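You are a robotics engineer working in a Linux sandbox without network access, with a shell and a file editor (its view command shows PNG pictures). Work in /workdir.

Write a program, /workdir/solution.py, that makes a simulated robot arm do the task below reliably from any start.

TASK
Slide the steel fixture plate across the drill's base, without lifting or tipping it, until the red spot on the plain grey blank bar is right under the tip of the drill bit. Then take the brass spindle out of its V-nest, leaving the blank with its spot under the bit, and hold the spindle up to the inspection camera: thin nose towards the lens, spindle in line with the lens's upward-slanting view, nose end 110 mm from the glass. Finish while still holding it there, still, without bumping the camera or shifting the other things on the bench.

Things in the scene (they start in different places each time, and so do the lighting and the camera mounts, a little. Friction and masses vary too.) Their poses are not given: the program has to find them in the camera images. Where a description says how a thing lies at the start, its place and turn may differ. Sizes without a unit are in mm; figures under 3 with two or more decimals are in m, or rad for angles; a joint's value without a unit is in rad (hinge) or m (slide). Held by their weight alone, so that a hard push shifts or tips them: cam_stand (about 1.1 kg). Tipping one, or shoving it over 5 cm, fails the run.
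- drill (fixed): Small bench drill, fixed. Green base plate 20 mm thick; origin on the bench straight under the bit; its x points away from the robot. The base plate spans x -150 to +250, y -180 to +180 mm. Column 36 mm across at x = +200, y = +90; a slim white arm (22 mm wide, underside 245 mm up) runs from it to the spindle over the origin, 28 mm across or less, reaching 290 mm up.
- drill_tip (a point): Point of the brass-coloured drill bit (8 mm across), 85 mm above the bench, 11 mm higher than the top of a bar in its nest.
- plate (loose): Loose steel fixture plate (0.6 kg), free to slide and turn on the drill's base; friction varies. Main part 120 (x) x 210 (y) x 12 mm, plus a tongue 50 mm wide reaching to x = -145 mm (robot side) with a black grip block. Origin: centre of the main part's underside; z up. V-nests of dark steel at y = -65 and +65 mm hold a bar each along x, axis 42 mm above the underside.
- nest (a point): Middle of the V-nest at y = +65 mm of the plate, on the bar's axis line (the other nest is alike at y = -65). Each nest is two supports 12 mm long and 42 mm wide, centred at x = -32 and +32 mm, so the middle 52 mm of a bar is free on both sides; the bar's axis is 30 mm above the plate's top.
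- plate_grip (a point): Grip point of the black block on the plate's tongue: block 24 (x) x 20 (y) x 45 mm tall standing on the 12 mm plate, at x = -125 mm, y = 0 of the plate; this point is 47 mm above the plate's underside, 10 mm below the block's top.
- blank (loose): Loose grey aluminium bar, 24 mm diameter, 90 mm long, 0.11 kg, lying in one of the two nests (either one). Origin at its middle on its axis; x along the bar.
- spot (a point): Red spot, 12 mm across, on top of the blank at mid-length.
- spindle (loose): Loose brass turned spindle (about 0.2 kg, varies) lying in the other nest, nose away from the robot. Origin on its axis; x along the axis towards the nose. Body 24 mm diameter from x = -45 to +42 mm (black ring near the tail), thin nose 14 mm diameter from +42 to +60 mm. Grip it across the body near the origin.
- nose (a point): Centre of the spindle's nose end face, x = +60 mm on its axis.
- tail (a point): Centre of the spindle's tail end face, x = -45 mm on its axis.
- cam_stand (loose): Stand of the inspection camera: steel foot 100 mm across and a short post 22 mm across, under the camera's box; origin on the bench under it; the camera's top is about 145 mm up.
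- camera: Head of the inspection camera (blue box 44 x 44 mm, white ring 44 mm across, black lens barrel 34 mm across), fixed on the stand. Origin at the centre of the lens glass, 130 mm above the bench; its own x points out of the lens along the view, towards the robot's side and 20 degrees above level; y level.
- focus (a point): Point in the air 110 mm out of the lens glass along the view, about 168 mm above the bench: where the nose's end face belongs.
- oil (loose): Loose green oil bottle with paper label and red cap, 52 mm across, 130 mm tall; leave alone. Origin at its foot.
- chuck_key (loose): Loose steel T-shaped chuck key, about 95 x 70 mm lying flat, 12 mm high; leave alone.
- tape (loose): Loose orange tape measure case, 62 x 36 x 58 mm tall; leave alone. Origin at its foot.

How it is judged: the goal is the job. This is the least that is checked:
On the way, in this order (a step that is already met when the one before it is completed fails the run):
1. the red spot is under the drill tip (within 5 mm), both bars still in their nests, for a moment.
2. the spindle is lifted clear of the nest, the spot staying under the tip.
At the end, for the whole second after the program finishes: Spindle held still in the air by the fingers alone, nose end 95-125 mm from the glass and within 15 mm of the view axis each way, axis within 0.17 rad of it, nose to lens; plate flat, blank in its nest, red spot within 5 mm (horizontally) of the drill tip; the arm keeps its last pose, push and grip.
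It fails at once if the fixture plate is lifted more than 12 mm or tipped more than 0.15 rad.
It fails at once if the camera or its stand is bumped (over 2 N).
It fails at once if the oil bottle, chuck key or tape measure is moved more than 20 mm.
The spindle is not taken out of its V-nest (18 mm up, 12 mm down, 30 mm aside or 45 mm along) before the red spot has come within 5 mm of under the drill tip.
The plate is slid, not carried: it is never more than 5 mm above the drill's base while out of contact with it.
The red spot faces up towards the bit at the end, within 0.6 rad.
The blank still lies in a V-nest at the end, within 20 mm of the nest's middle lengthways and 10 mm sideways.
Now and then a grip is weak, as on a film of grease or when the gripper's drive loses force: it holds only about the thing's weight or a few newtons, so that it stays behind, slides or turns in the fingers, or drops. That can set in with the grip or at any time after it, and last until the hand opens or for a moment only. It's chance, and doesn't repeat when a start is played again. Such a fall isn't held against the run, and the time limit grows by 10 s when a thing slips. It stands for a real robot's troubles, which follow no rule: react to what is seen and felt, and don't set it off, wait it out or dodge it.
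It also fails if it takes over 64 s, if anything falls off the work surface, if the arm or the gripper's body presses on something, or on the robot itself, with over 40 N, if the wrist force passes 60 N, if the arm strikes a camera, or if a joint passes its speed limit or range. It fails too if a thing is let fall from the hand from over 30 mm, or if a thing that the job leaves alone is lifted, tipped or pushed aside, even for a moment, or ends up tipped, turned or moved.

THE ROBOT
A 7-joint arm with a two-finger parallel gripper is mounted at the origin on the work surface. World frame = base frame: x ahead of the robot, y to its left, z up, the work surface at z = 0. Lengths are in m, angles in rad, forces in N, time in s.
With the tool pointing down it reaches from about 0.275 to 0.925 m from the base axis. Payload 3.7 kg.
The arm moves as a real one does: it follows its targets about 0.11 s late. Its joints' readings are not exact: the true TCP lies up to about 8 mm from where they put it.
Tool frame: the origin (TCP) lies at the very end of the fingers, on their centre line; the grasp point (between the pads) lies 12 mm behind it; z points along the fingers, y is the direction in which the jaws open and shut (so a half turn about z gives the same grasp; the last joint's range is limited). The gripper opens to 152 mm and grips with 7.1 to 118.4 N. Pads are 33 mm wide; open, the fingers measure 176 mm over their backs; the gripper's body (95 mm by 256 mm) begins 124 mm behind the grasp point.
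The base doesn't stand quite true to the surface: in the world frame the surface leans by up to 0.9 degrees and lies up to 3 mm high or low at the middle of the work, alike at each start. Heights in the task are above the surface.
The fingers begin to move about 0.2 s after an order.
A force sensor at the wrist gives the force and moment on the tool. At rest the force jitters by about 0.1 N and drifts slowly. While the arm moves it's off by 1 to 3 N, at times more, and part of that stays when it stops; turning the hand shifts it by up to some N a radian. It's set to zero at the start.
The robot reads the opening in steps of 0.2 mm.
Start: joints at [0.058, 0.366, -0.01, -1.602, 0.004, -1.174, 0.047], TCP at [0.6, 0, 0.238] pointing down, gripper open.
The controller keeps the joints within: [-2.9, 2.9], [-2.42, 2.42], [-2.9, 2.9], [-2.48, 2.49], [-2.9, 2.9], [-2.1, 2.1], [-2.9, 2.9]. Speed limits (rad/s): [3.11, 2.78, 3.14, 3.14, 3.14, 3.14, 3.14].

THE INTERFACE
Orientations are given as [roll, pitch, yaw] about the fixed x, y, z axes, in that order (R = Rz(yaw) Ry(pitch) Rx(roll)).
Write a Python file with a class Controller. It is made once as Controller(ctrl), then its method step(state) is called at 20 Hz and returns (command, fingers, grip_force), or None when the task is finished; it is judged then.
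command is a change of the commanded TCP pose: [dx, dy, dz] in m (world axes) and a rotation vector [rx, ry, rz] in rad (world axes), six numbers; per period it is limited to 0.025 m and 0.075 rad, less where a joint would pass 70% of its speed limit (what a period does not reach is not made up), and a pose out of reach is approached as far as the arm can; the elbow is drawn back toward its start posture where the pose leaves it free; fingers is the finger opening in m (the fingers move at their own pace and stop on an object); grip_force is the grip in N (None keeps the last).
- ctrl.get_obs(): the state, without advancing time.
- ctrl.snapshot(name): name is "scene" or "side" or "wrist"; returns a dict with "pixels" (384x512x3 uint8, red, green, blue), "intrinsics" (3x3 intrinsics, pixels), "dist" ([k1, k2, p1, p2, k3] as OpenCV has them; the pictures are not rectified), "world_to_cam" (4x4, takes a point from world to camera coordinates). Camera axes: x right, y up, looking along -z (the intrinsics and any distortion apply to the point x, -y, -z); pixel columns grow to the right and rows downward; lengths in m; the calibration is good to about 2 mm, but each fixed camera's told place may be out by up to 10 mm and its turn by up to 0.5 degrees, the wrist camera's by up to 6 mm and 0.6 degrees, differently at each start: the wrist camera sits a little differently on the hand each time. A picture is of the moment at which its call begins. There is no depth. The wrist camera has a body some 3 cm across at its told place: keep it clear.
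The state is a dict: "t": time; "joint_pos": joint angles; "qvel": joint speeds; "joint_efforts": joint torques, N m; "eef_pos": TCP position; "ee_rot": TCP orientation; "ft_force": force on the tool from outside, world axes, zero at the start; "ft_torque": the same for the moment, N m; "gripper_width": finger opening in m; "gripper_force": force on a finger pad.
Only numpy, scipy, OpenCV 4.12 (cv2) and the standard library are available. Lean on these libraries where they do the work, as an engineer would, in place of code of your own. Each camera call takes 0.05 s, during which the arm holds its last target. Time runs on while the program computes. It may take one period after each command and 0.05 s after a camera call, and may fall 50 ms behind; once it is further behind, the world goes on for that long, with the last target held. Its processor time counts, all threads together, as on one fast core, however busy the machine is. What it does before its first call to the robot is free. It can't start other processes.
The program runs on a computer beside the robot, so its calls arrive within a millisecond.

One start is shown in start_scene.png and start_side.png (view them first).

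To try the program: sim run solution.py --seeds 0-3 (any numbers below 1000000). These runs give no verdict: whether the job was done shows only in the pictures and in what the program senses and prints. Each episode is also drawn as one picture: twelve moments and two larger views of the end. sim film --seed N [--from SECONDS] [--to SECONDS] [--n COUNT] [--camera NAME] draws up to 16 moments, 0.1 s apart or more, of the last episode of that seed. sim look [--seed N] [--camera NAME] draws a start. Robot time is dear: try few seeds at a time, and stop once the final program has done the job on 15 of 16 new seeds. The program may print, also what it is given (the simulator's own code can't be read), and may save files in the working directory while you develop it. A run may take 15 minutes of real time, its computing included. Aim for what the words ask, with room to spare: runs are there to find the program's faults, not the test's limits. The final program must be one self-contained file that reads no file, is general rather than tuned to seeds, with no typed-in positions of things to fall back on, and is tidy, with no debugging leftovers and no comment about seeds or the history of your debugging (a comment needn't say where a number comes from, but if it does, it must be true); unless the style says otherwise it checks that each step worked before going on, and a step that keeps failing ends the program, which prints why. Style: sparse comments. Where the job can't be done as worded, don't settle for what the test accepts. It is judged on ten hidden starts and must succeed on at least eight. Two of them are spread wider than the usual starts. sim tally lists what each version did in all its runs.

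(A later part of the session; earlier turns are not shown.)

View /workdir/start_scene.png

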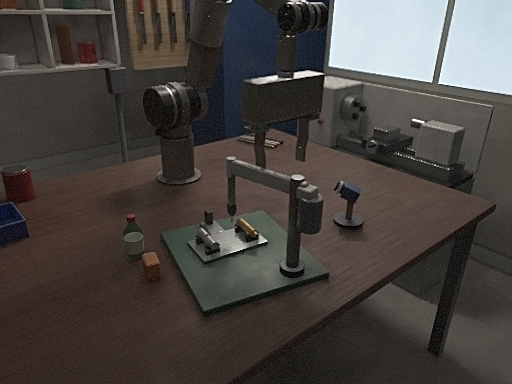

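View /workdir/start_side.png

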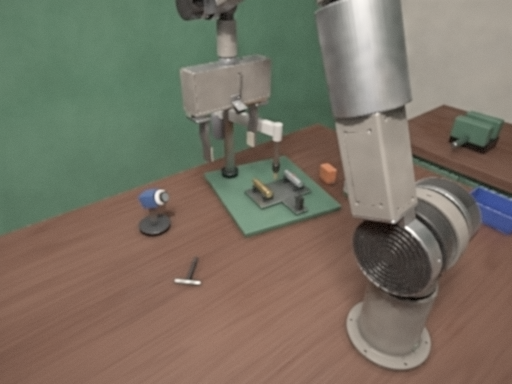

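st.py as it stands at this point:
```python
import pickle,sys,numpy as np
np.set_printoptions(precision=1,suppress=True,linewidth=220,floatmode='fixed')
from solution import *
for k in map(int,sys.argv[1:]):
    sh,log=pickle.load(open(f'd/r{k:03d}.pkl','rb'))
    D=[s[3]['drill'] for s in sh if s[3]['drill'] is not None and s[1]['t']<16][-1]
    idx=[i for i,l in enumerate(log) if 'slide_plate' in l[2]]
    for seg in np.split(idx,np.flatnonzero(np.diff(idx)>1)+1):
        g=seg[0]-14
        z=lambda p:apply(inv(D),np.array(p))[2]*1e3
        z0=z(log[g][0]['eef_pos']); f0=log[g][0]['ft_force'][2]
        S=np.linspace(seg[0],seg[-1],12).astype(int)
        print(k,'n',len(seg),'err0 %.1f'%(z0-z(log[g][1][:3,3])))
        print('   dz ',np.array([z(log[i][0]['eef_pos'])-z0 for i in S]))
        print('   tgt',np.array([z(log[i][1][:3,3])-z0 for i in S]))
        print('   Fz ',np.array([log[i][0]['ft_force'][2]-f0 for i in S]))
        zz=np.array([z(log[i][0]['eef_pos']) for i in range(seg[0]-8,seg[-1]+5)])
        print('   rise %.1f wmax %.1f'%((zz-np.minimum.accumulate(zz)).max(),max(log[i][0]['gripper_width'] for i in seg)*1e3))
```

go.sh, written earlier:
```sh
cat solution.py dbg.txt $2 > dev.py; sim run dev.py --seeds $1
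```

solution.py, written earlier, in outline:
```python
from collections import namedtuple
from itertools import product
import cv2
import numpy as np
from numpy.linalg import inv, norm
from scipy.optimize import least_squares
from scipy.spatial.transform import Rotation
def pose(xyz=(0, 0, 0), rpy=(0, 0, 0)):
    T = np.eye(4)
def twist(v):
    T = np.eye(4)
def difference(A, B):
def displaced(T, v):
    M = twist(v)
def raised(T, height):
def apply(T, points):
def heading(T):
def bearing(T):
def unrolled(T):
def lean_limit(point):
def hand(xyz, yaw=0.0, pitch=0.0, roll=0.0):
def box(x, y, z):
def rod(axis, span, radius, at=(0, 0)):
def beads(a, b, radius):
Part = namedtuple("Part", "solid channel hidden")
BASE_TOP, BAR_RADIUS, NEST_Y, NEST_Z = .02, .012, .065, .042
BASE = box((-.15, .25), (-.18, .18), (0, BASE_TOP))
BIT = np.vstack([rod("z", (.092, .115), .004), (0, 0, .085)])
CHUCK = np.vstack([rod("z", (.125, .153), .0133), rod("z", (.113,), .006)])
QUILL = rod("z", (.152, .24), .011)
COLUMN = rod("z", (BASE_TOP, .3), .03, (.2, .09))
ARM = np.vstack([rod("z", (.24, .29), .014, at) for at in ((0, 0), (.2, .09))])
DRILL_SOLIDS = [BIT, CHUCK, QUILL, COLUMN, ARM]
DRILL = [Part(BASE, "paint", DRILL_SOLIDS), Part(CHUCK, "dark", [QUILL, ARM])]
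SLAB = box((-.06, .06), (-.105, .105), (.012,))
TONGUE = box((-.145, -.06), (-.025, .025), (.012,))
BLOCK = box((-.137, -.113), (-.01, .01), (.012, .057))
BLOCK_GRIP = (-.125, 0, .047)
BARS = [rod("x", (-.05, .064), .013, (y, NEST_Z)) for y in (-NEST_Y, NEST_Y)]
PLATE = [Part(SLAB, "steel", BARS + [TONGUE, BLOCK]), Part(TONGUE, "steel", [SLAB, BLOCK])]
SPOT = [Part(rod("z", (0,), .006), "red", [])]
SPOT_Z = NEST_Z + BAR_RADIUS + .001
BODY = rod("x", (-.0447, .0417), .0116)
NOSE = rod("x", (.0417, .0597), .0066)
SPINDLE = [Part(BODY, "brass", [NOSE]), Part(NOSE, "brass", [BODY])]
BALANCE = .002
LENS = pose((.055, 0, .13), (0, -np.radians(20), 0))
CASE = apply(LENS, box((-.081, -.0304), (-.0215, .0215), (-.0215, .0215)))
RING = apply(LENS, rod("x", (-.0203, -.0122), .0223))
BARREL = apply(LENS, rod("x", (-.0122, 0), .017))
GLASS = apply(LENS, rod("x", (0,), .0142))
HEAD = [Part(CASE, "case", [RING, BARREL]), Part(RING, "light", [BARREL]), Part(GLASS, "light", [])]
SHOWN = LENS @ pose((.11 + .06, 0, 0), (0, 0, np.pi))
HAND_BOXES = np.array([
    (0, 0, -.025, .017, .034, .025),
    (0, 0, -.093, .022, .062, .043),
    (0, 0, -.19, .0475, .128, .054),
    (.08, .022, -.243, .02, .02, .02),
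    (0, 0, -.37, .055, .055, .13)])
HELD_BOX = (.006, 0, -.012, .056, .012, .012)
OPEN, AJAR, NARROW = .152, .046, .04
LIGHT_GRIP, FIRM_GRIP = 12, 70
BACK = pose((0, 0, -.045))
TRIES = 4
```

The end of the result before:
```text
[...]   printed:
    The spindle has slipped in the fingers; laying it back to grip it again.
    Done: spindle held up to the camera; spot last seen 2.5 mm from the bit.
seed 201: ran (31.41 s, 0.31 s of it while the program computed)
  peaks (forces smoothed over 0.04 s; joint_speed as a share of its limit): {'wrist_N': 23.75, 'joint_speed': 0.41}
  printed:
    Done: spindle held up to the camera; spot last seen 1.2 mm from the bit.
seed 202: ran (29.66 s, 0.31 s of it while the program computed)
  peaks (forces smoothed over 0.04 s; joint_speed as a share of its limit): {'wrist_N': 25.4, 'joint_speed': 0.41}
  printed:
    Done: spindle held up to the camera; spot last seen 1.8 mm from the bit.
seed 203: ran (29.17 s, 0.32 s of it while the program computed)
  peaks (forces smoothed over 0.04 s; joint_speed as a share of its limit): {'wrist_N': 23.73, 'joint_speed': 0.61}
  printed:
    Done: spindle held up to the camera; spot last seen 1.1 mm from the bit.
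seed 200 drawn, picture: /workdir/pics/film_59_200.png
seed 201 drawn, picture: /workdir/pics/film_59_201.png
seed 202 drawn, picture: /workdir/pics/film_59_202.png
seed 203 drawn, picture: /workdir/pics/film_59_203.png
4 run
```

```bash
cd /workdir && cat > ends.py <<'E'
import sys,glob,cv2,numpy as np
rows=[]
for s in sys.argv[1:]:
    f=max(glob.glob(f'pics/film_*_{s}.png'),key=lambda p:int(p.split('_')[1]))
    im=cv2.imread(f); r=np.hstack([im[675:,150:450],im[675:,600:1100]]); cv2.putText(r,s,(5,40),0,1,(0,255,255),2); rows.append(r)
cv2.imwrite('m.png',np.vstack([np.hstack(rows[i:i+2]) for i in range(0,len(rows),2)]))
E
python3 ends.py 200 201 202 203
```

View /workdir/m.png

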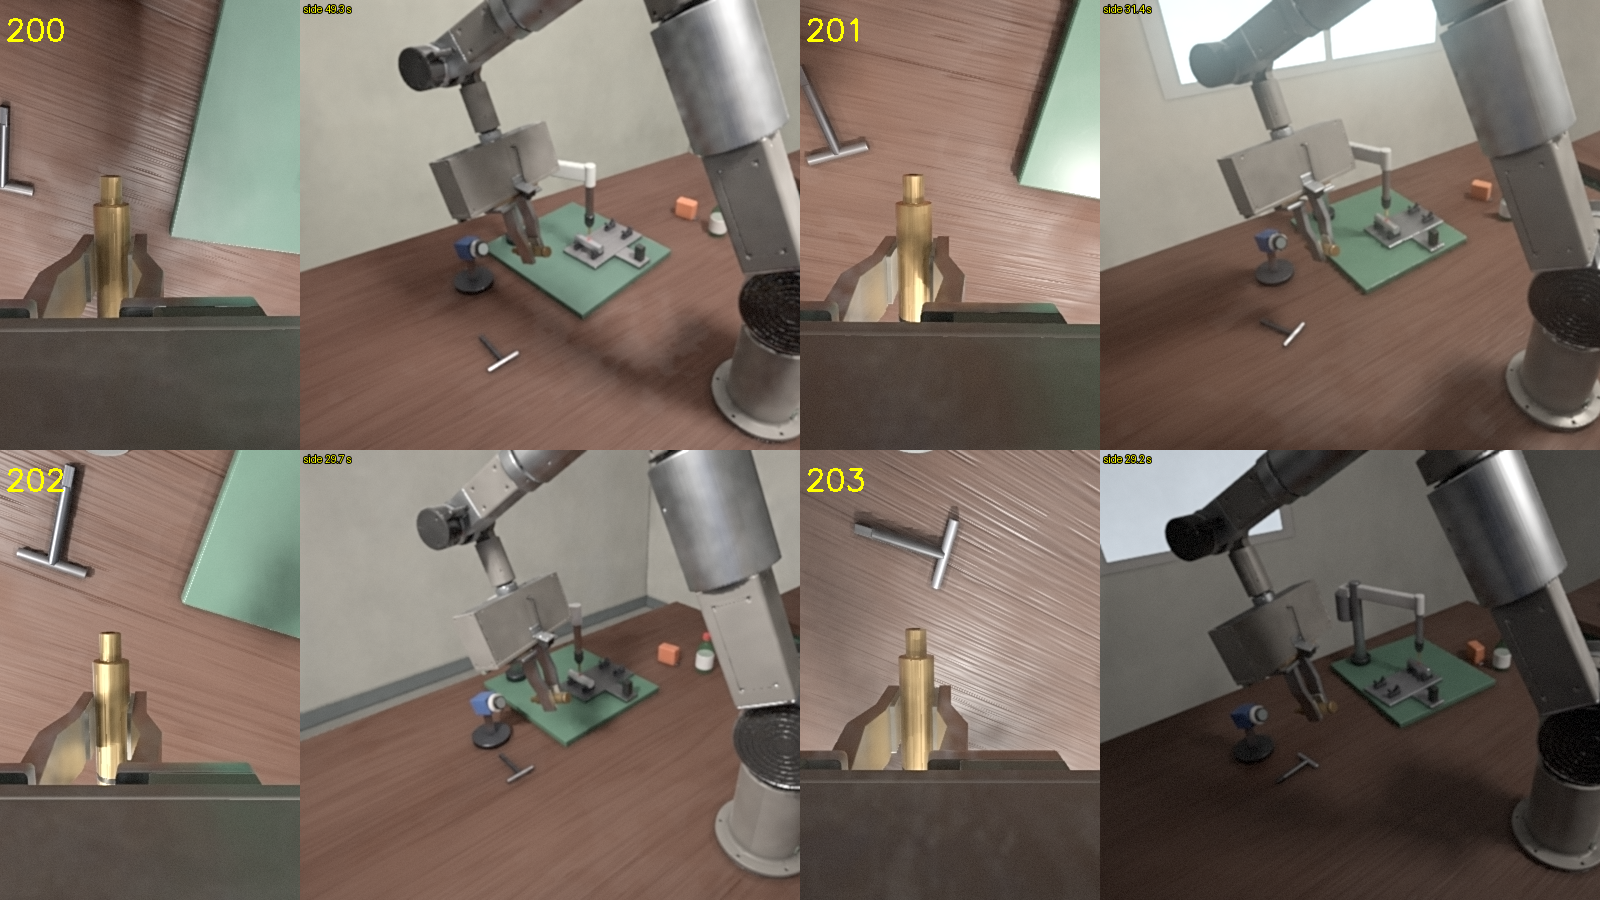

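```bash
cd /workdir && sim run solution.py --seeds 204-209 | grep -v drawn; python3 ends.py 204 205 206 207 208 209
```

View /workdir/m.png

```text
seed 204: ran (31.14 s, 0.29 s of it while the program computed)
  peaks (forces smoothed over 0.04 s; joint_speed as a share of its limit): {'wrist_N': 24.08, 'joint_speed': 0.41}
  printed:
    Done: spindle held up to the camera; spot last seen 0.3 mm from the bit.
seed 205: ran (28.97 s, 0.27 s of it while the program computed)
  peaks (forces smoothed over 0.04 s; joint_speed as a share of its limit): {'wrist_N': 26.66, 'joint_speed': 0.41}
  printed:
    Done: spindle held up to the camera; spot last seen 2.2 mm from the bit.
seed 206: ran (33.4 s, 0.3 s of it while the program computed)
  peaks (forces smoothed over 0.04 s; joint_speed as a share of its limit): {'wrist_N': 22.75, 'joint_speed': 0.41}
  printed:
    Done: spindle held up to the camera; spot last seen 1.1 mm from the bit.
seed 207: ran (40.54 s, 0.29 s of it while the program computed)
  peaks (forces smoothed over 0.04 s; joint_speed as a share of its limit): {'wrist_N': 26.39, 'joint_speed': 0.7}
  printed:
    The spindle is not held firmly; gripping it again.
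    Done: spindle held up to the camera; spot last seen 2.5 mm from the bit.
seed 208: ran (48.83 s, 0.38 s of it while the program computed)
  peaks (forces smoothed over 0.04 s; joint_speed as a share of its limit): {'wrist_N': 27.39, 'joint_speed': 0.68}
  printed:
    The spot is 3.1 mm off; gripping the plate again.
    The spot is 2.9 mm off; gripping the plate again.
    Done: spindle held up to the camera; spot last seen 3.5 mm from the bit.
seed 209: ran (34.65 s, 0.35 s of it while the program computed)
  peaks (forces smoothed over 0.04 s; joint_speed as a share of its limit): {'wrist_N': 24.45, 'joint_speed': 0.41}
  printed:
    Done: spindle held up to the camera; spot last seen 0.9 mm from the bit.
6 run
```

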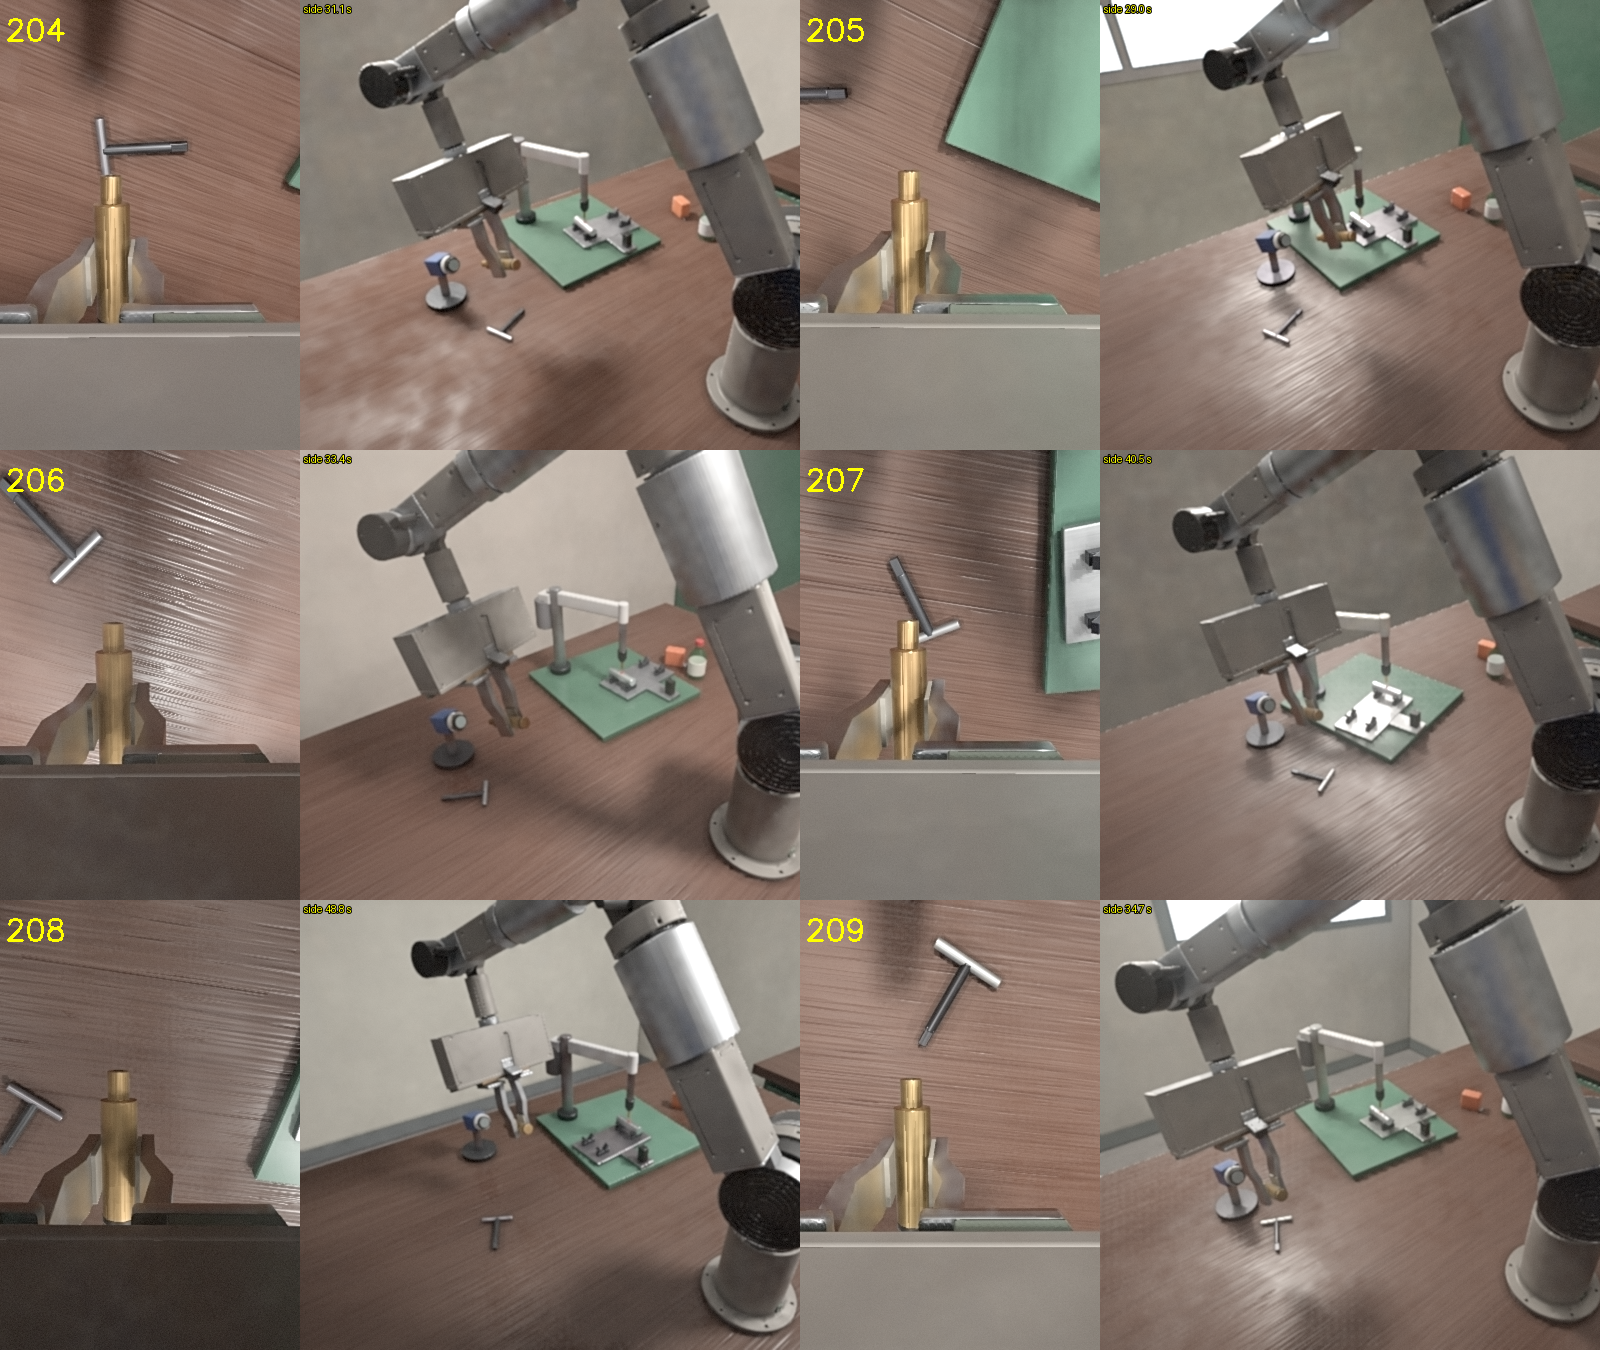

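```bash
cd /workdir && sh go.sh 208 | grep -v -e stand; python3 st.py 33; cat > sl.py <<'E'
import pickle,sys,numpy as np
np.set_printoptions(precision=1,suppress=True,linewidth=220,floatmode='fixed')
from solution import *
sh,log=pickle.load(open(f'd/r{int(sys.argv[1]):03d}.pkl','rb'))
idx=[i for i,l in enumerate(log) if 'slide_plate' in l[2]]
for n,seg in enumerate(np.split(idx,np.flatnonzero(np.diff(idx)>1)+1)):
    g=seg[0]; q0=np.array(log[g][0]['joint_pos']); p0=np.array(log[g][0]['eef_pos'])
    print(n)
    for i in range(seg[0]-9 if n else seg[-1]-45,seg[-1]+12,3):
        st,T,w=log[i][:3]
        print('%.2f'%st['t'],'q',(st['joint_pos']-q0)*1e3,'p',(st['eef_pos']-p0)*1e3,'tg',(T[:3,3]-p0)*1e3,'yaw',np.array([heading(pose(rpy=st['ee_rot'])),heading(T)])*1e3,'F',st['ft_force'],'w%.1f'%(st['gripper_width']*1e3),w[2])
    for s in sh:
        if max(log[seg[0]][0]['t']-.2,log[seg[-1]][0]['t']-3)<s[1]['t']<log[seg[-1]][0]['t']+2: print('   ',round(s[1]['t'],2),s[3]['plate'][:2,3]*1e3,round(heading(s[3]['plate']),3),s[3]['drill'][:3,3]*1e3)
E
python3 sl.py 33
```

```text
seed 208: ran (46.58 s, 0.28 s of it while the program computed)
  peaks (forces smoothed over 0.04 s; joint_speed as a share of its limit): {'wrist_N': 21.28, 'joint_speed': 0.68}
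  printed:
       8.6 plate True D [ 0.555  -0.1527  0.0001] -0.05 P [0.0176 0.0167] 0.131 spot [ 24.9 -48.6] seen
       9.7 plate True D [ 0.5554 -0.1519 -0.    ] -0.05 P [0.0172 0.0167] 0.135 spot [ 24.3 -48.7] seen
       21.6 plate True D [ 0.5556 -0.1521 -0.    ] -0.05 P [-0.0053  0.0629] 0.126 spot [ 1.6 -2.6] seen
    The spot is 3.1 mm off; gripping the plate again.
       30.6 plate True D [ 0.5555 -0.152   0.0001] -0.05 P [-0.0027  0.0651] 0.114 spot [ 3.2 -0.6] seen
    The spot is 3.3 mm off; gripping the plate again.
       35.2 plate True D [ 0.5555 -0.1521  0.    ] -0.05 P [-0.0056  0.0649] 0.107 spot [ 0.3 -0.9] seen
       tilt [ 0.  -0.3] gap 0.023 bottle [-0.0981 -0.2696]
       37.9 plate True D [ 0.5543 -0.151   0.0019] -0.05 P [-0.0054  0.0634] 0.106 spot [-0.2 -1.7] seen
       marks [42.4 60.5] held [-0.     0.    -0.016]
       marks [42.5 60.5] held [-0.     0.    -0.016]
       42.8 plate True D [ 0.5546 -0.1512  0.0018] -0.05 P [-0.0054  0.0618] 0.101 spot [-0.4 -3.4] seen
       marks [42.5 60. ] held [-0.     0.    -0.016]
       marks [42.5 60.4] held [-0.     0.    -0.016]
    Done: spindle held up to the camera; spot last seen 3.4 mm from the bit.
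       end t 45.1 log 33 ms [-2.75 -2.25  4.5 ] Fmax {'align_plate': 21, 'pick_spindle': 4, 'show_spindle': 4} q4min -2.32 q6max -0.33
seed 208 drawn, picture: /workdir/pics/film_66_208.png
1 run
33 n 134 err0 0.3
   dz  [-0.1 -0.1 -0.2 -0.2 -0.2 -0.2 -0.2 -0.2 -0.2 -0.2 -0.2 -0.2]
   tgt [0.0 1.7 1.6 1.6 1.6 1.6 1.6 1.6 1.6 1.6 1.6 1.6]
   Fz  [14.7  8.2 10.8 10.5  9.9  9.2  9.6  9.5  9.5  9.7  9.8  9.7]
   rise 0.0 wmax 20.1
33 n 91 err0 0.7
   dz  [-0.0  0.1 -0.0 -0.0 -0.0 -0.0 -0.0 -0.0 -0.0 -0.0 -0.0 -0.0]
   tgt [-0.7 -1.3 -1.0  1.3  1.3  1.3  1.3  1.3  1.3  1.3  1.3  1.3]
   Fz  [ 0.6 -3.8 13.1  7.9  7.5  7.5  7.5  7.4  7.5  7.5  7.4  7.5]
   rise 0.3 wmax 20.1
33 n 30 err0 0.7
   dz  [ 0.0  0.0  0.0  0.0  0.2 -0.0 -0.0 -0.0 -0.0  0.1  0.8  0.8]
   tgt [-0.8 -0.9 -0.8 -0.8 -1.4 -0.9 -0.3  0.7  1.3  1.0  0.4 -0.3]
   Fz  [-0.3 -0.2  2.3  0.7 -4.4 19.6 20.1 20.3 19.4 -4.1 -4.5 -4.1]
   rise 0.8 wmax 19.9
0
18.18 q [135.4 -36.6 -24.5 -74.4 -23.6  46.7 133.0] p [-20.1  48.1  -0.9] tg [-21.9  50.2   0.9] yaw [85.1 90.8] F [ 2.1 -3.1  9.9] w19.9 slide_plate
18.33 q [135.4 -36.6 -24.5 -74.4 -23.6  46.7 133.0] p [-20.1  48.1  -0.9] tg [-21.9  50.1   0.9] yaw [85.1 90.8] F [ 2.0 -3.3  9.9] w19.9 slide_plate
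18.53 q [135.4 -36.6 -24.5 -74.4 -23.6  46.7 133.0] p [-20.1  48.1  -0.9] tg [-21.9  50.1   0.9] yaw [85.1 90.8] F [ 2.2 -3.3 10.0] w19.9 slide_plate
18.73 q [135.4 -36.6 -24.5 -74.4 -23.6  46.7 133.0] p [-20.1  48.1  -0.9] tg [-21.9  50.2   0.9] yaw [85.1 90.8] F [ 2.2 -3.3  9.9] w19.9 slide_plate
18.93 q [135.4 -36.6 -24.5 -74.4 -23.6  46.7 133.0] p [-20.1  48.1  -0.9] tg [-22.0  50.2   0.9] yaw [85.1 90.8] F [ 2.1 -3.3 10.0] w19.9 slide_plate
19.08 q [135.4 -36.6 -24.5 -74.4 -23.6  46.7 133.5] p [-20.1  48.1  -0.9] tg [-21.9  50.1   0.9] yaw [84.7 90.8] F [ 2.1 -3.2 10.1] w19.9 slide_plate
19.28 q [135.4 -36.6 -24.5 -74.4 -23.6  46.7 133.5] p [-20.1  48.1  -0.9] tg [-21.9  50.1   0.9] yaw [84.6 90.8] F [ 2.2 -3.2 10.0] w19.9 slide_plate
19.48 q [135.4 -36.6 -24.5 -74.4 -23.6  46.7 133.5] p [-20.1  48.1  -0.9] tg [-22.0  50.1   0.9] yaw [84.6 90.8] F [ 2.1 -3.2 10.2] w19.9 slide_plate
19.68 q [135.4 -36.6 -24.5 -74.4 -23.6  46.7 133.5] p [-20.1  48.1  -0.9] tg [-21.9  50.1   0.9] yaw [84.6 90.8] F [ 2.1 -3.2 10.2] w19.9 slide_plate
19.83 q [135.4 -36.6 -24.5 -74.4 -23.6  46.7 133.5] p [-20.1  48.1  -0.9] tg [-21.9  50.1   0.9] yaw [84.6 90.8] F [ 2.1 -3.2 10.1] w19.9 slide_plate
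20.03 q [135.4 -36.6 -24.5 -74.4 -23.6  46.7 133.5] p [-20.1  48.1  -0.9] tg [-21.9  50.1   0.9] yaw [84.6 90.8] F [ 2.1 -3.1 10.2] w19.9 slide_plate
20.23 q [135.4 -36.6 -24.5 -74.4 -23.6  46.7 133.5] p [-20.1  48.1  -0.9] tg [-21.9  50.1   0.9] yaw [84.6 90.8] F [ 2.1 -3.1 10.1] w19.9 slide_plate
20.43 q [135.4 -36.6 -24.5 -74.4 -23.6  46.7 133.5] p [-20.1  48.1  -0.9] tg [-21.9  50.1   0.9] yaw [84.6 90.8] F [ 2.1 -3.1 10.1] w19.9 slide_plate
20.58 q [135.4 -36.6 -24.5 -74.4 -23.6  46.7 133.5] p [-20.1  48.1  -0.9] tg [-21.9  50.1   0.9] yaw [84.6 90.8] F [ 2.1 -3.2 10.1] w19.9 slide_plate
20.78 q [135.4 -36.6 -24.5 -74.4 -23.6  46.7 133.5] p [-20.1  48.1  -0.9] tg [-21.9  50.1   0.9] yaw [84.6 90.8] F [ 2.2 -3.3 10.3] w19.9 slide_plate
20.98 q [135.4 -36.6 -24.5 -74.4 -23.6  46.7 133.5] p [-20.1  48.1  -0.9] tg [-21.9  50.1   0.9] yaw [84.6 90.8] F [ 2.1 -3.2 10.2] w19.9 slide_plate
21.13 q [135.4 -36.6 -24.5 -74.4 -23.6  46.7 133.5] p [-20.1  48.1  -0.9] tg [-21.9  50.1   0.9] yaw [84.6 90.8] F [ 2.1 -3.1 10.1] w19.9 release
21.28 q [135.4 -36.6 -24.4 -75.3 -24.2  46.5 133.3] p [-20.8  48.3  -1.2] tg [-21.9  50.1   0.9] yaw [85.3 90.8] F [ 1.9 -1.4  2.0] w24.8 release
21.43 q [137.0 -38.1 -24.5 -76.9 -24.7  46.4 133.3] p [-21.6  49.1  -1.0] tg [-21.9  50.1   0.9] yaw [87.2 90.8] F [ 0.8  0.8 -0.1] w44.5 release
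    18.08 [-5.2 63.0] 0.124 [ 555.4 -152.1   -0.1]
    18.33 [-5.1 62.9] 0.124 [ 555.3 -152.1   -0.1]
    18.58 [-5.1 63.0] 0.124 [ 555.4 -152.1   -0.1]
    18.83 [-5.1 63.0] 0.124 [ 555.4 -152.1   -0.1]
    19.08 [-5.1 62.9] 0.123 [ 555.4 -152.1   -0.1]
    19.33 [-5.1 62.9] 0.123 [ 555.4 -152.1   -0.1]
    19.58 [-5.1 63.0] 0.124 [ 555.4 -152.1   -0.1]
    19.83 [-5.2 63.0] 0.124 [ 555.4 -152.1   -0.1]
    20.08 [-5.1 63.0] 0.124 [ 555.3 -152.1   -0.1]
    20.33 [-5.2 63.0] 0.124 [ 555.4 -152.1   -0.1]
    20.58 [-5.2 63.0] 0.124 [ 555.5 -152.2   -0.1]
    20.83 [-5.2 63.0] 0.124 [ 555.4 -152.1   -0.1]
    21.63 [-5.1 63.0] 0.123 [ 555.4 -152.1   -0.1]
1
23.78 q [ 0.0  0.0  0.0 -0.0 -0.0  0.0 -0.0] p [ 0.0  0.0 -0.0] tg [-0.1  0.3 -0.7] yaw [77.6 78.2] F [-0.1  0.3  1.3] w19.9 grip
23.93 q [-0.0  0.0  0.0 -0.0  0.0  0.0  0.0] p [-0.0  0.0 -0.0] tg [-0.1  0.3 -0.7] yaw [77.5 78.2] F [-0.0  1.0  0.7] w19.9 grip
24.08 q [-0.0 -0.0  0.0  0.0 -0.0  0.0  0.0] p [ 0.0 -0.0  0.0] tg [-0.1  0.3 -0.7] yaw [77.5 78.2] F [-0.1  1.0  0.8] w19.9 grip
24.23 q [0.0 0.0 0.0 0.0 0.0 0.0 0.0] p [0.0 0.0 0.0] tg [-0.1  0.4 -0.7] yaw [77.5 78.2] F [-0.1  1.0  0.8] w19.9 slide_plate
24.43 q [ 0.0  0.0  0.0 -0.0 -0.0  0.0  0.4] p [-0.0  0.0 -0.0] tg [-0.5  0.9 -0.8] yaw [77.1 78.2] F [-0.1  0.9  0.7] w19.9 slide_plate
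24.63 q [ 0.0 -0.0  0.0 -0.1  0.0  0.1  1.7] p [ 0.0 -0.0 -0.0] tg [-1.2  1.9 -0.9] yaw [75.7 78.2] F [-2.1  2.1  2.1] w20.1 slide_plate
24.83 q [ 0.0  0.0  0.0 -0.1 -0.0  2.6  4.3] p [ 0.9 -0.4  0.2] tg [-1.7  2.6 -1.6] yaw [73.1 78.2] F [-0.8  0.9 -3.7] w19.9 slide_plate
25.03 q [ 0.2  0.0 -0.0 -1.2  0.0  6.8  4.9] p [ 1.5 -0.9  0.2] tg [-1.7  2.7 -2.2] yaw [72.6 78.2] F [ 1.3 -0.1 -4.3] w19.9 slide_plate
25.18 q [ 2.0 -0.1 -0.2 -2.6 -0.1  9.0  5.1] p [ 1.5 -0.4 -0.0] tg [-1.6  3.1 -1.3] yaw [74.1 78.2] F [-3.8 -4.5 17.2] w19.9 slide_plate
25.38 q [ 5.1 -0.1 -0.1 -2.6 -0.0  9.2  8.9] p [ 1.8  0.9 -0.0] tg [-1.5  3.5 -0.4] yaw [73.2 78.2] F [-0.6 -4.0 10.4] w19.9 slide_plate
25.58 q [ 8.5 -0.1 -0.1 -2.6 -0.0  9.1 12.0] p [ 2.1  2.4 -0.0] tg [-1.4  3.7  0.5] yaw [73.6 78.2] F [-0.6 -3.7  9.1] w19.9 slide_plate
25.78 q [10.4 -0.0 -0.1 -2.6 -0.0  9.1 14.1] p [ 2.3  3.3 -0.0] tg [-1.3  3.7  1.3] yaw [73.3 78.2] F [-0.5 -3.0  8.2] w19.9 slide_plate
25.93 q [11.2 -0.0 -0.1 -2.6 -0.0  9.1 15.0] p [ 2.4  3.6 -0.0] tg [-1.4  3.8  1.3] yaw [73.1 78.2] F [-0.7 -3.2  7.9] w19.9 slide_plate
26.13 q [11.4 -0.0 -0.1 -2.6 -0.0  9.1 15.4] p [ 2.4  3.7 -0.0] tg [-1.4  3.8  1.3] yaw [73.0 78.2] F [-0.6 -3.1  7.7] w19.9 slide_plate
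26.33 q [11.5 -0.0 -0.1 -2.6 -0.0  9.1 15.6] p [ 2.4  3.7 -0.0] tg [-1.4  3.9  1.3] yaw [72.9 78.2] F [-0.5 -3.1  7.7] w19.9 slide_plate
26.53 q [11.5 -0.0 -0.1 -2.6 -0.0  9.1 15.7] p [ 2.4  3.7 -0.0] tg [-1.3  3.8  1.3] yaw [72.7 78.2] F [-0.7 -3.3  7.7] w19.9 slide_plate
26.68 q [11.5 -0.0 -0.1 -2.6 -0.0  9.1 15.7] p [ 2.4  3.7 -0.0] tg [-1.3  3.8  1.3] yaw [72.7 78.2] F [-0.7 -3.2  7.8] w19.9 slide_plate
26.88 q [11.5 -0.0 -0.1 -2.6 -0.0  9.1 15.8] p [ 2.4  3.7 -0.0] tg [-1.3  3.8  1.3] yaw [72.7 78.2] F [-0.6 -3.1  7.8] w19.9 slide_plate
27.08 q [11.5 -0.0 -0.1 -2.6 -0.0  9.1 15.8] p [ 2.4  3.7 -0.0] tg [-1.4  3.8  1.3] yaw [72.6 78.2] F [-0.7 -3.1  7.9] w19.9 slide_plate
27.28 q [11.5 -0.0 -0.1 -2.6 -0.0  9.1 15.8] p [ 2.4  3.7 -0.0] tg [-1.4  3.8  1.3] yaw [72.6 78.2] F [-0.5 -3.2  7.7] w19.9 slide_plate
27.43 q [11.5 -0.0 -0.1 -2.6 -0.0  9.1 15.8] p [ 2.4  3.7 -0.1] tg [-1.3  3.8  1.3] yaw [72.6 78.2] F [-0.7 -3.3  7.9] w19.9 slide_plate
27.63 q [11.5 -0.0 -0.1 -2.6 -0.0  9.1 15.8] p [ 2.4  3.7 -0.0] tg [-1.3  3.8  1.3] yaw [72.6 78.2] F [-0.7 -3.3  7.8] w19.9 slide_plate
27.83 q [11.5 -0.0 -0.1 -2.6 -0.0  9.1 15.8] p [ 2.4  3.7 -0.0] tg [-1.3  3.9  1.3] yaw [72.6 78.2] F [-0.6 -3.3  7.7] w19.9 slide_plate
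28.03 q [11.5 -0.0 -0.1 -2.6 -0.0  9.1 15.8] p [ 2.4  3.7 -0.0] tg [-1.4  3.7  1.3] yaw [72.6 78.2] F [-0.6 -3.2  7.8] w19.9 slide_plate
28.18 q [11.5 -0.0 -0.1 -2.6 -0.0  9.1 15.8] p [ 2.4  3.7 -0.0] tg [-1.3  3.8  1.3] yaw [72.6 78.2] F [-0.7 -3.1  7.8] w19.9 slide_plate
28.38 q [11.5 -0.0 -0.1 -2.6 -0.0  9.1 15.8] p [ 2.4  3.7 -0.1] tg [-1.3  3.8  1.3] yaw [72.6 78.2] F [-0.6 -3.2  7.8] w19.9 slide_plate
28.58 q [11.5 -0.0 -0.1 -2.6 -0.0  9.1 15.8] p [ 2.4  3.7 -0.0] tg [-1.2  3.7  1.3] yaw [72.6 78.2] F [-0.6 -3.3  7.7] w19.9 slide_plate
28.78 q [11.5 -0.0 -0.1 -2.6 -0.0  9.1 15.8] p [ 2.4  3.7 -0.1] tg [-1.4  3.7  1.3] yaw [72.6 78.2] F [-0.7 -3.1  7.8] w19.9 slide_plate
28.93 q [11.5 -0.0 -0.1 -2.6 -0.0  9.1 15.8] p [ 2.4  3.7 -0.0] tg [-1.3  3.7  1.3] yaw [72.6 78.2] F [-0.6 -3.2  7.7] w19.9 slide_plate
29.13 q [11.5 -0.0 -0.1 -2.6 -0.0  9.1 15.8] p [ 2.4  3.7 -0.1] tg [-1.3  3.7  1.3] yaw [72.6 78.2] F [-0.7 -3.2  7.7] w19.9 slide_plate
29.33 q [11.5 -0.0 -0.1 -2.6 -0.0  9.1 15.8] p [ 2.4  3.7 -0.0] tg [-1.3  3.8  1.3] yaw [72.6 78.2] F [-0.6 -3.2  7.6] w19.9 slide_plate
29.53 q [11.5 -0.0 -0.1 -2.6 -0.0  9.1 16.2] p [ 2.4  3.7 -0.0] tg [-1.4  3.7  1.3] yaw [72.2 78.2] F [-0.5 -3.3  7.5] w19.9 slide_plate
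29.68 q [11.5 -0.0 -0.1 -2.6 -0.0  9.1 16.2] p [ 2.4  3.7 -0.0] tg [-1.4  3.8  1.3] yaw [72.2 78.2] F [-0.5 -3.3  7.5] w19.9 slide_plate
29.88 q [11.5 -0.0 -0.1 -2.6 -0.0  9.1 16.2] p [ 2.4  3.7 -0.1] tg [-1.4  3.8  1.3] yaw [72.2 78.2] F [-0.4 -3.1  7.7] w19.9 slide_plate
30.08 q [11.5 -0.0 -0.1 -2.6 -0.0  9.1 16.2] p [ 2.4  3.7 -0.0] tg [-1.4  3.8  1.3] yaw [72.2 78.2] F [-0.5 -3.3  7.6] w19.9 release
30.23 q [11.5 -0.0 -0.1 -2.7 -0.0  7.9 16.1] p [ 1.9  4.0 -0.2] tg [-1.4  3.8  1.3] yaw [72.3 78.2] F [ 0.7 -1.4  1.1] w24.8 release
30.38 q [11.5 -0.3 -0.0 -2.7 -2.1  2.9 16.1] p [ 0.1  4.5 -0.4] tg [-1.4  3.8  1.3] yaw [74.4 78.2] F [0.2 0.1 0.1] w44.5 release
    26.93 [-2.7 65.3] 0.112 [ 555.4 -151.9    0.1]
    27.18 [-2.7 65.3] 0.112 [ 555.3 -152.0    0.1]
    27.43 [-2.8 65.3] 0.112 [ 555.4 -152.0    0.0]
    27.68 [-2.8 65.3] 0.112 [ 555.4 -152.0    0.1]
    27.93 [-2.7 65.3] 0.112 [ 555.3 -151.9    0.1]
    28.18 [-2.7 65.3] 0.113 [ 555.4 -152.0    0.0]
    28.43 [-2.8 65.3] 0.113 [ 555.3 -152.0    0.1]
    28.68 [-2.8 65.3] 0.113 [ 555.4 -152.0    0.1]
    28.93 [-2.7 65.3] 0.112 [ 555.4 -152.0    0.0]
    29.18 [-2.8 65.3] 0.112 [ 555.4 -152.0    0.1]
    29.43 [-2.8 65.2] 0.113 [ 555.3 -152.0    0.1]
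    29.68 [-2.7 65.3] 0.112 [ 555.3 -152.0    0.0]
    29.93 [-2.7 65.3] 0.112 [ 555.3 -152.0    0.1]
    30.58 [-2.8 65.3] 0.113 [ 555.4 -152.0    0.1]
2
32.23 q [-0.0 -0.0 -0.0  0.0  0.1  0.0 -0.0] p [ 0.0 -0.0  0.0] tg [-0.4  0.0 -0.7] yaw [67.9 66.8] F [ 0.3 -0.7 -0.6] w19.9 grip
32.38 q [ 0.0  0.0  0.0  0.0  0.0 -0.0  0.0] p [0.0 0.0 0.0] tg [-0.4  0.0 -0.7] yaw [68.0 66.8] F [ 0.0  0.0 -0.0] w19.9 grip
32.53 q [-0.0 -0.0  0.0 -0.0  0.0 -0.0 -0.0] p [-0.0  0.0 -0.0] tg [-0.4  0.0 -0.7] yaw [68.0 66.8] F [ 0.1 -0.0 -0.0] w19.9 grip
32.68 q [0.0 0.0 0.0 0.0 0.0 0.0 0.0] p [0.0 0.0 0.0] tg [-0.5  0.1 -0.8] yaw [68.0 66.8] F [ 0.0 -0.1 -0.2] w19.9 slide_plate
32.88 q [-0.0 -0.0  0.0 -0.0  0.0  0.0  0.0] p [0.0 0.0 0.0] tg [-1.1  0.3 -0.9] yaw [68.0 66.8] F [ 0.1 -0.0 -0.1] w19.9 slide_plate
33.08 q [ 0.0 -0.0  0.0 -0.0  0.0  0.1 -0.0] p [ 0.0 -0.0 -0.0] tg [-2.2  0.6 -0.8] yaw [68.0 66.8] F [-2.1  1.1  2.3] w19.9 slide_plate
33.28 q [ 0.0  0.0  0.0 -0.1  0.0  1.8  0.5] p [ 0.6 -0.3  0.1] tg [-3.0  0.9 -1.2] yaw [67.6 66.8] F [-1.1  0.6 -3.9] w19.9 slide_plate
33.48 q [ 0.1 -0.1  0.1 -1.7  0.1  5.4  0.5] p [ 0.8 -0.6 -0.0] tg [-3.1  0.8 -1.3] yaw [67.5 66.8] F [-1.0  6.7 19.0] w19.9 slide_plate
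33.63 q [ 0.1 -0.1  0.1 -1.7  0.1  5.6  0.5] p [ 0.8 -0.6 -0.0] tg [-3.2  0.7 -0.4] yaw [67.5 66.8] F [-1.5  6.7 20.2] w19.9 slide_plate
33.83 q [ 0.1 -0.1  0.1 -1.7  0.1  5.6  0.5] p [ 0.8 -0.6 -0.0] tg [-3.2  0.7  0.6] yaw [67.5 66.8] F [-1.5  6.7 20.4] w19.9 slide_plate
34.03 q [ 0.1 -0.1  0.1 -1.7  0.1  5.6  2.2] p [ 0.8 -0.6 -0.0] tg [-3.2  0.8  1.2] yaw [65.8 66.8] F [-1.4  6.3 19.5] w19.9 slide_plate
34.23 q [ 0.0 -1.3  0.0 -1.9  0.0  4.0  3.9] p [ 0.3 -0.4  0.3] tg [-3.3  0.7  0.7] yaw [63.9 66.8] F [ 1.1 -0.2 -4.9] w19.9 slide_plate
34.38 q [ 0.0 -3.9  0.0 -3.8  0.0  2.1  3.9] p [-1.2  0.1  0.7] tg [-3.3  1.1  0.1] yaw [63.7 66.8] F [ 1.3 -0.0 -4.5] w19.9 slide_plate
34.58 q [ 0.0 -4.9  0.0 -5.3  0.0  1.9  3.9] p [-2.2  0.4  0.7] tg [-3.3  1.1 -0.3] yaw [63.6 66.8] F [ 1.8 -0.2 -3.7] w19.9 release
34.73 q [ 0.0 -4.9  0.0 -5.8  0.0  1.9  3.9] p [-2.6  0.5  0.6] tg [-3.3  1.1 -0.3] yaw [63.6 66.8] F [ 1.9 -0.0 -3.2] w19.9 release
34.88 q [ 0.0 -4.9  0.0 -6.0  0.0  1.8  3.2] p [-2.7  0.5  0.5] tg [-3.3  1.1 -0.3] yaw [64.3 66.8] F [0.6 0.2 0.6] w33.9 release
35.03 q [ 0.0 -4.9  0.0 -6.1 -0.4  1.8  2.9] p [-2.8  0.4  0.5] tg [-3.3  1.1 -0.3] yaw [65.1 66.8] F [0.2 0.6 0.4] w45.5 release
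    32.68 [-2.7 65.1] 0.114 [ 555.5 -152.0    0.1]
    32.88 [-2.8 65.2] 0.113 [ 555.4 -152.0    0.0]
    33.13 [-2.7 65.2] 0.112 [ 555.4 -152.0    0.0]
    33.38 [-1.9 64.7] 0.112 [ 555.4 -152.0    0.1]
    33.63 [-2.1 64.8] 0.112 [ 555.5 -152.1   -0.1]
    33.88 [-2.0 64.7] 0.111 [ 555.5 -152.1   -0.1]
    34.13 [-2.1 64.5] 0.109 [ 555.5 -152.0   -0.1]
    34.38 [-4.0 65.1] 0.109 [ 555.5 -152.1   -0.1]
    35.18 [-5.1 64.8] 0.104 [ 555.3 -152.0    0.2]
```

```bash
cd /workdir && sim run solution.py --seeds 210-215 | grep -v drawn; python3 ends.py 210 211 212 213 214 215; sim tally | tail -12
```

View /workdir/m.png

```text
seed 210: ran (29.93 s, 0.28 s of it while the program computed)
  peaks (forces smoothed over 0.04 s; joint_speed as a share of its limit): {'wrist_N': 20.32, 'joint_speed': 0.65}
  printed:
    The spindle has slid a little along its axis; making up for it.
    Done: spindle held up to the camera; spot last seen 2.2 mm from the bit.
seed 211: ran (60.41 s, 0.31 s of it while the program computed)
  peaks (forces smoothed over 0.04 s; joint_speed as a share of its limit): {'wrist_N': 26.89, 'joint_speed': 0.64}
  printed:
    The spot is 3.5 mm off; gripping the plate again.
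    The spot is 4.0 mm off; gripping the plate again.
    The spot is 4.6 mm off; gripping the plate again.
    Done: spindle held up to the camera; spot last seen 2.3 mm from the bit.
seed 212: ran (28.02 s, 0.32 s of it while the program computed)
  peaks (forces smoothed over 0.04 s; joint_speed as a share of its limit): {'wrist_N': 22.77, 'joint_speed': 0.51}
  printed:
    Done: spindle held up to the camera; spot last seen 1.1 mm from the bit.
seed 213: ran (31.23 s, 0.33 s of it while the program computed)
  peaks (forces smoothed over 0.04 s; joint_speed as a share of its limit): {'wrist_N': 11.88, 'joint_speed': 0.41}
  printed:
    Done: spindle held up to the camera; spot last seen 0.3 mm from the bit.
seed 214: ran (32.36 s, 0.26 s of it while the program computed)
  peaks (forces smoothed over 0.04 s; joint_speed as a share of its limit): {'wrist_N': 26.16, 'joint_speed': 0.41}
  printed:
    Done: spindle held up to the camera; spot last seen 0.9 mm from the bit.
seed 215: ran (29.42 s, 0.27 s of it while the program computed)
  peaks (forces smoothed over 0.04 s; joint_speed as a share of its limit): {'wrist_N': 22.22, 'joint_speed': 0.69}
  printed:
    Done: spindle held up to the camera; spot last seen 0.6 mm from the bit.
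6 run
version 14, dev.py: 1 runs, on seeds 15; peak wrist force 22 N, highest fall 70 mm, largest shift of a thing to be left alone 0 mm
version 15, dev.py: 1 runs, on seeds 11; peak wrist force 22 N, highest fall 0 mm, largest shift of a thing to be left alone 0 mm
version 16, dev.py: 1 runs, on seeds 16; peak wrist force 8 N, highest fall 0 mm, largest shift of a thing to be left alone 0 mm
version 17, dev.py: 2 runs, on seeds 12; peak wrist force 62 N, highest fall 21 mm, largest shift of a thing to be left alone 0 mm
version 18, dev.py: 1 runs, on seeds 17; peak wrist force 26 N, highest fall 28 mm, largest shift of a thing to be left alone 0 mm
version 19, dev.py: 1 runs, on seeds 12; peak wrist force 26 N, highest fall 21 mm, largest shift of a thing to be left alone 0 mm
version 20, solution.py: 4 runs, on seeds 100-103; peak wrist force 27 N, highest fall 0 mm, largest shift of a thing to be left alone 0 mm
version 21, dev.py: 2 runs, on seeds 100,103; peak wrist force 26 N, highest fall 0 mm, largest shift of a thing to be left alone 0 mm
version 22, dev.py: 3 runs, on seeds 12,100,102; peak wrist force 28 N, highest fall 0 mm, largest shift of a thing to be left alone 0 mm
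version 23, dev.py: 3 runs, on seeds 12,100,102; peak wrist force 28 N, highest fall 0 mm, largest shift of a thing to be left alone 0 mm
version 24, dev.py: 4 runs, on seeds 100,102-103,208; peak wrist force 28 N, highest fall 0 mm, largest shift of a thing to be left alone 0 mm
version 25, solution.py as it stands: 16 runs, on seeds 200-215; peak wrist force 27 N, highest fall 0 mm, largest shift of a thing to be left alone 0 mm
```

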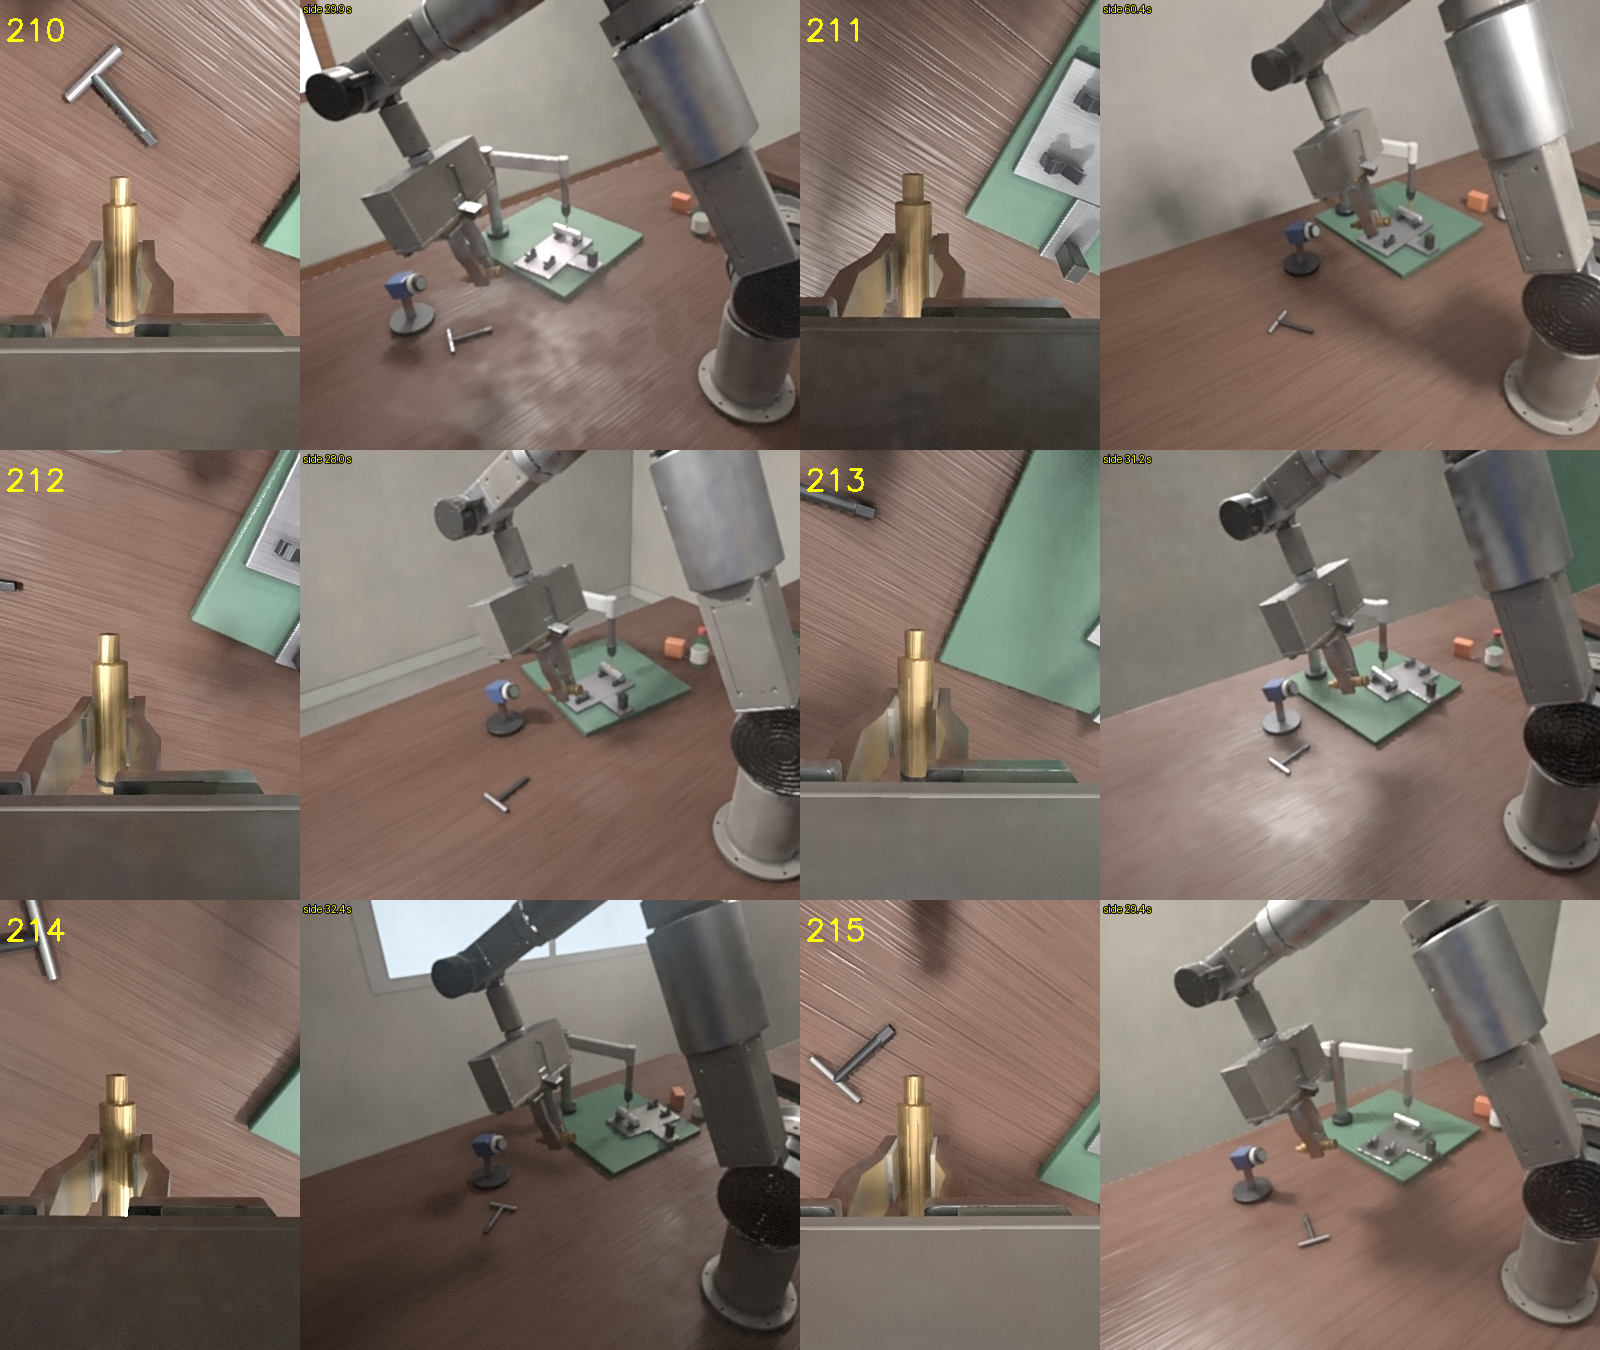

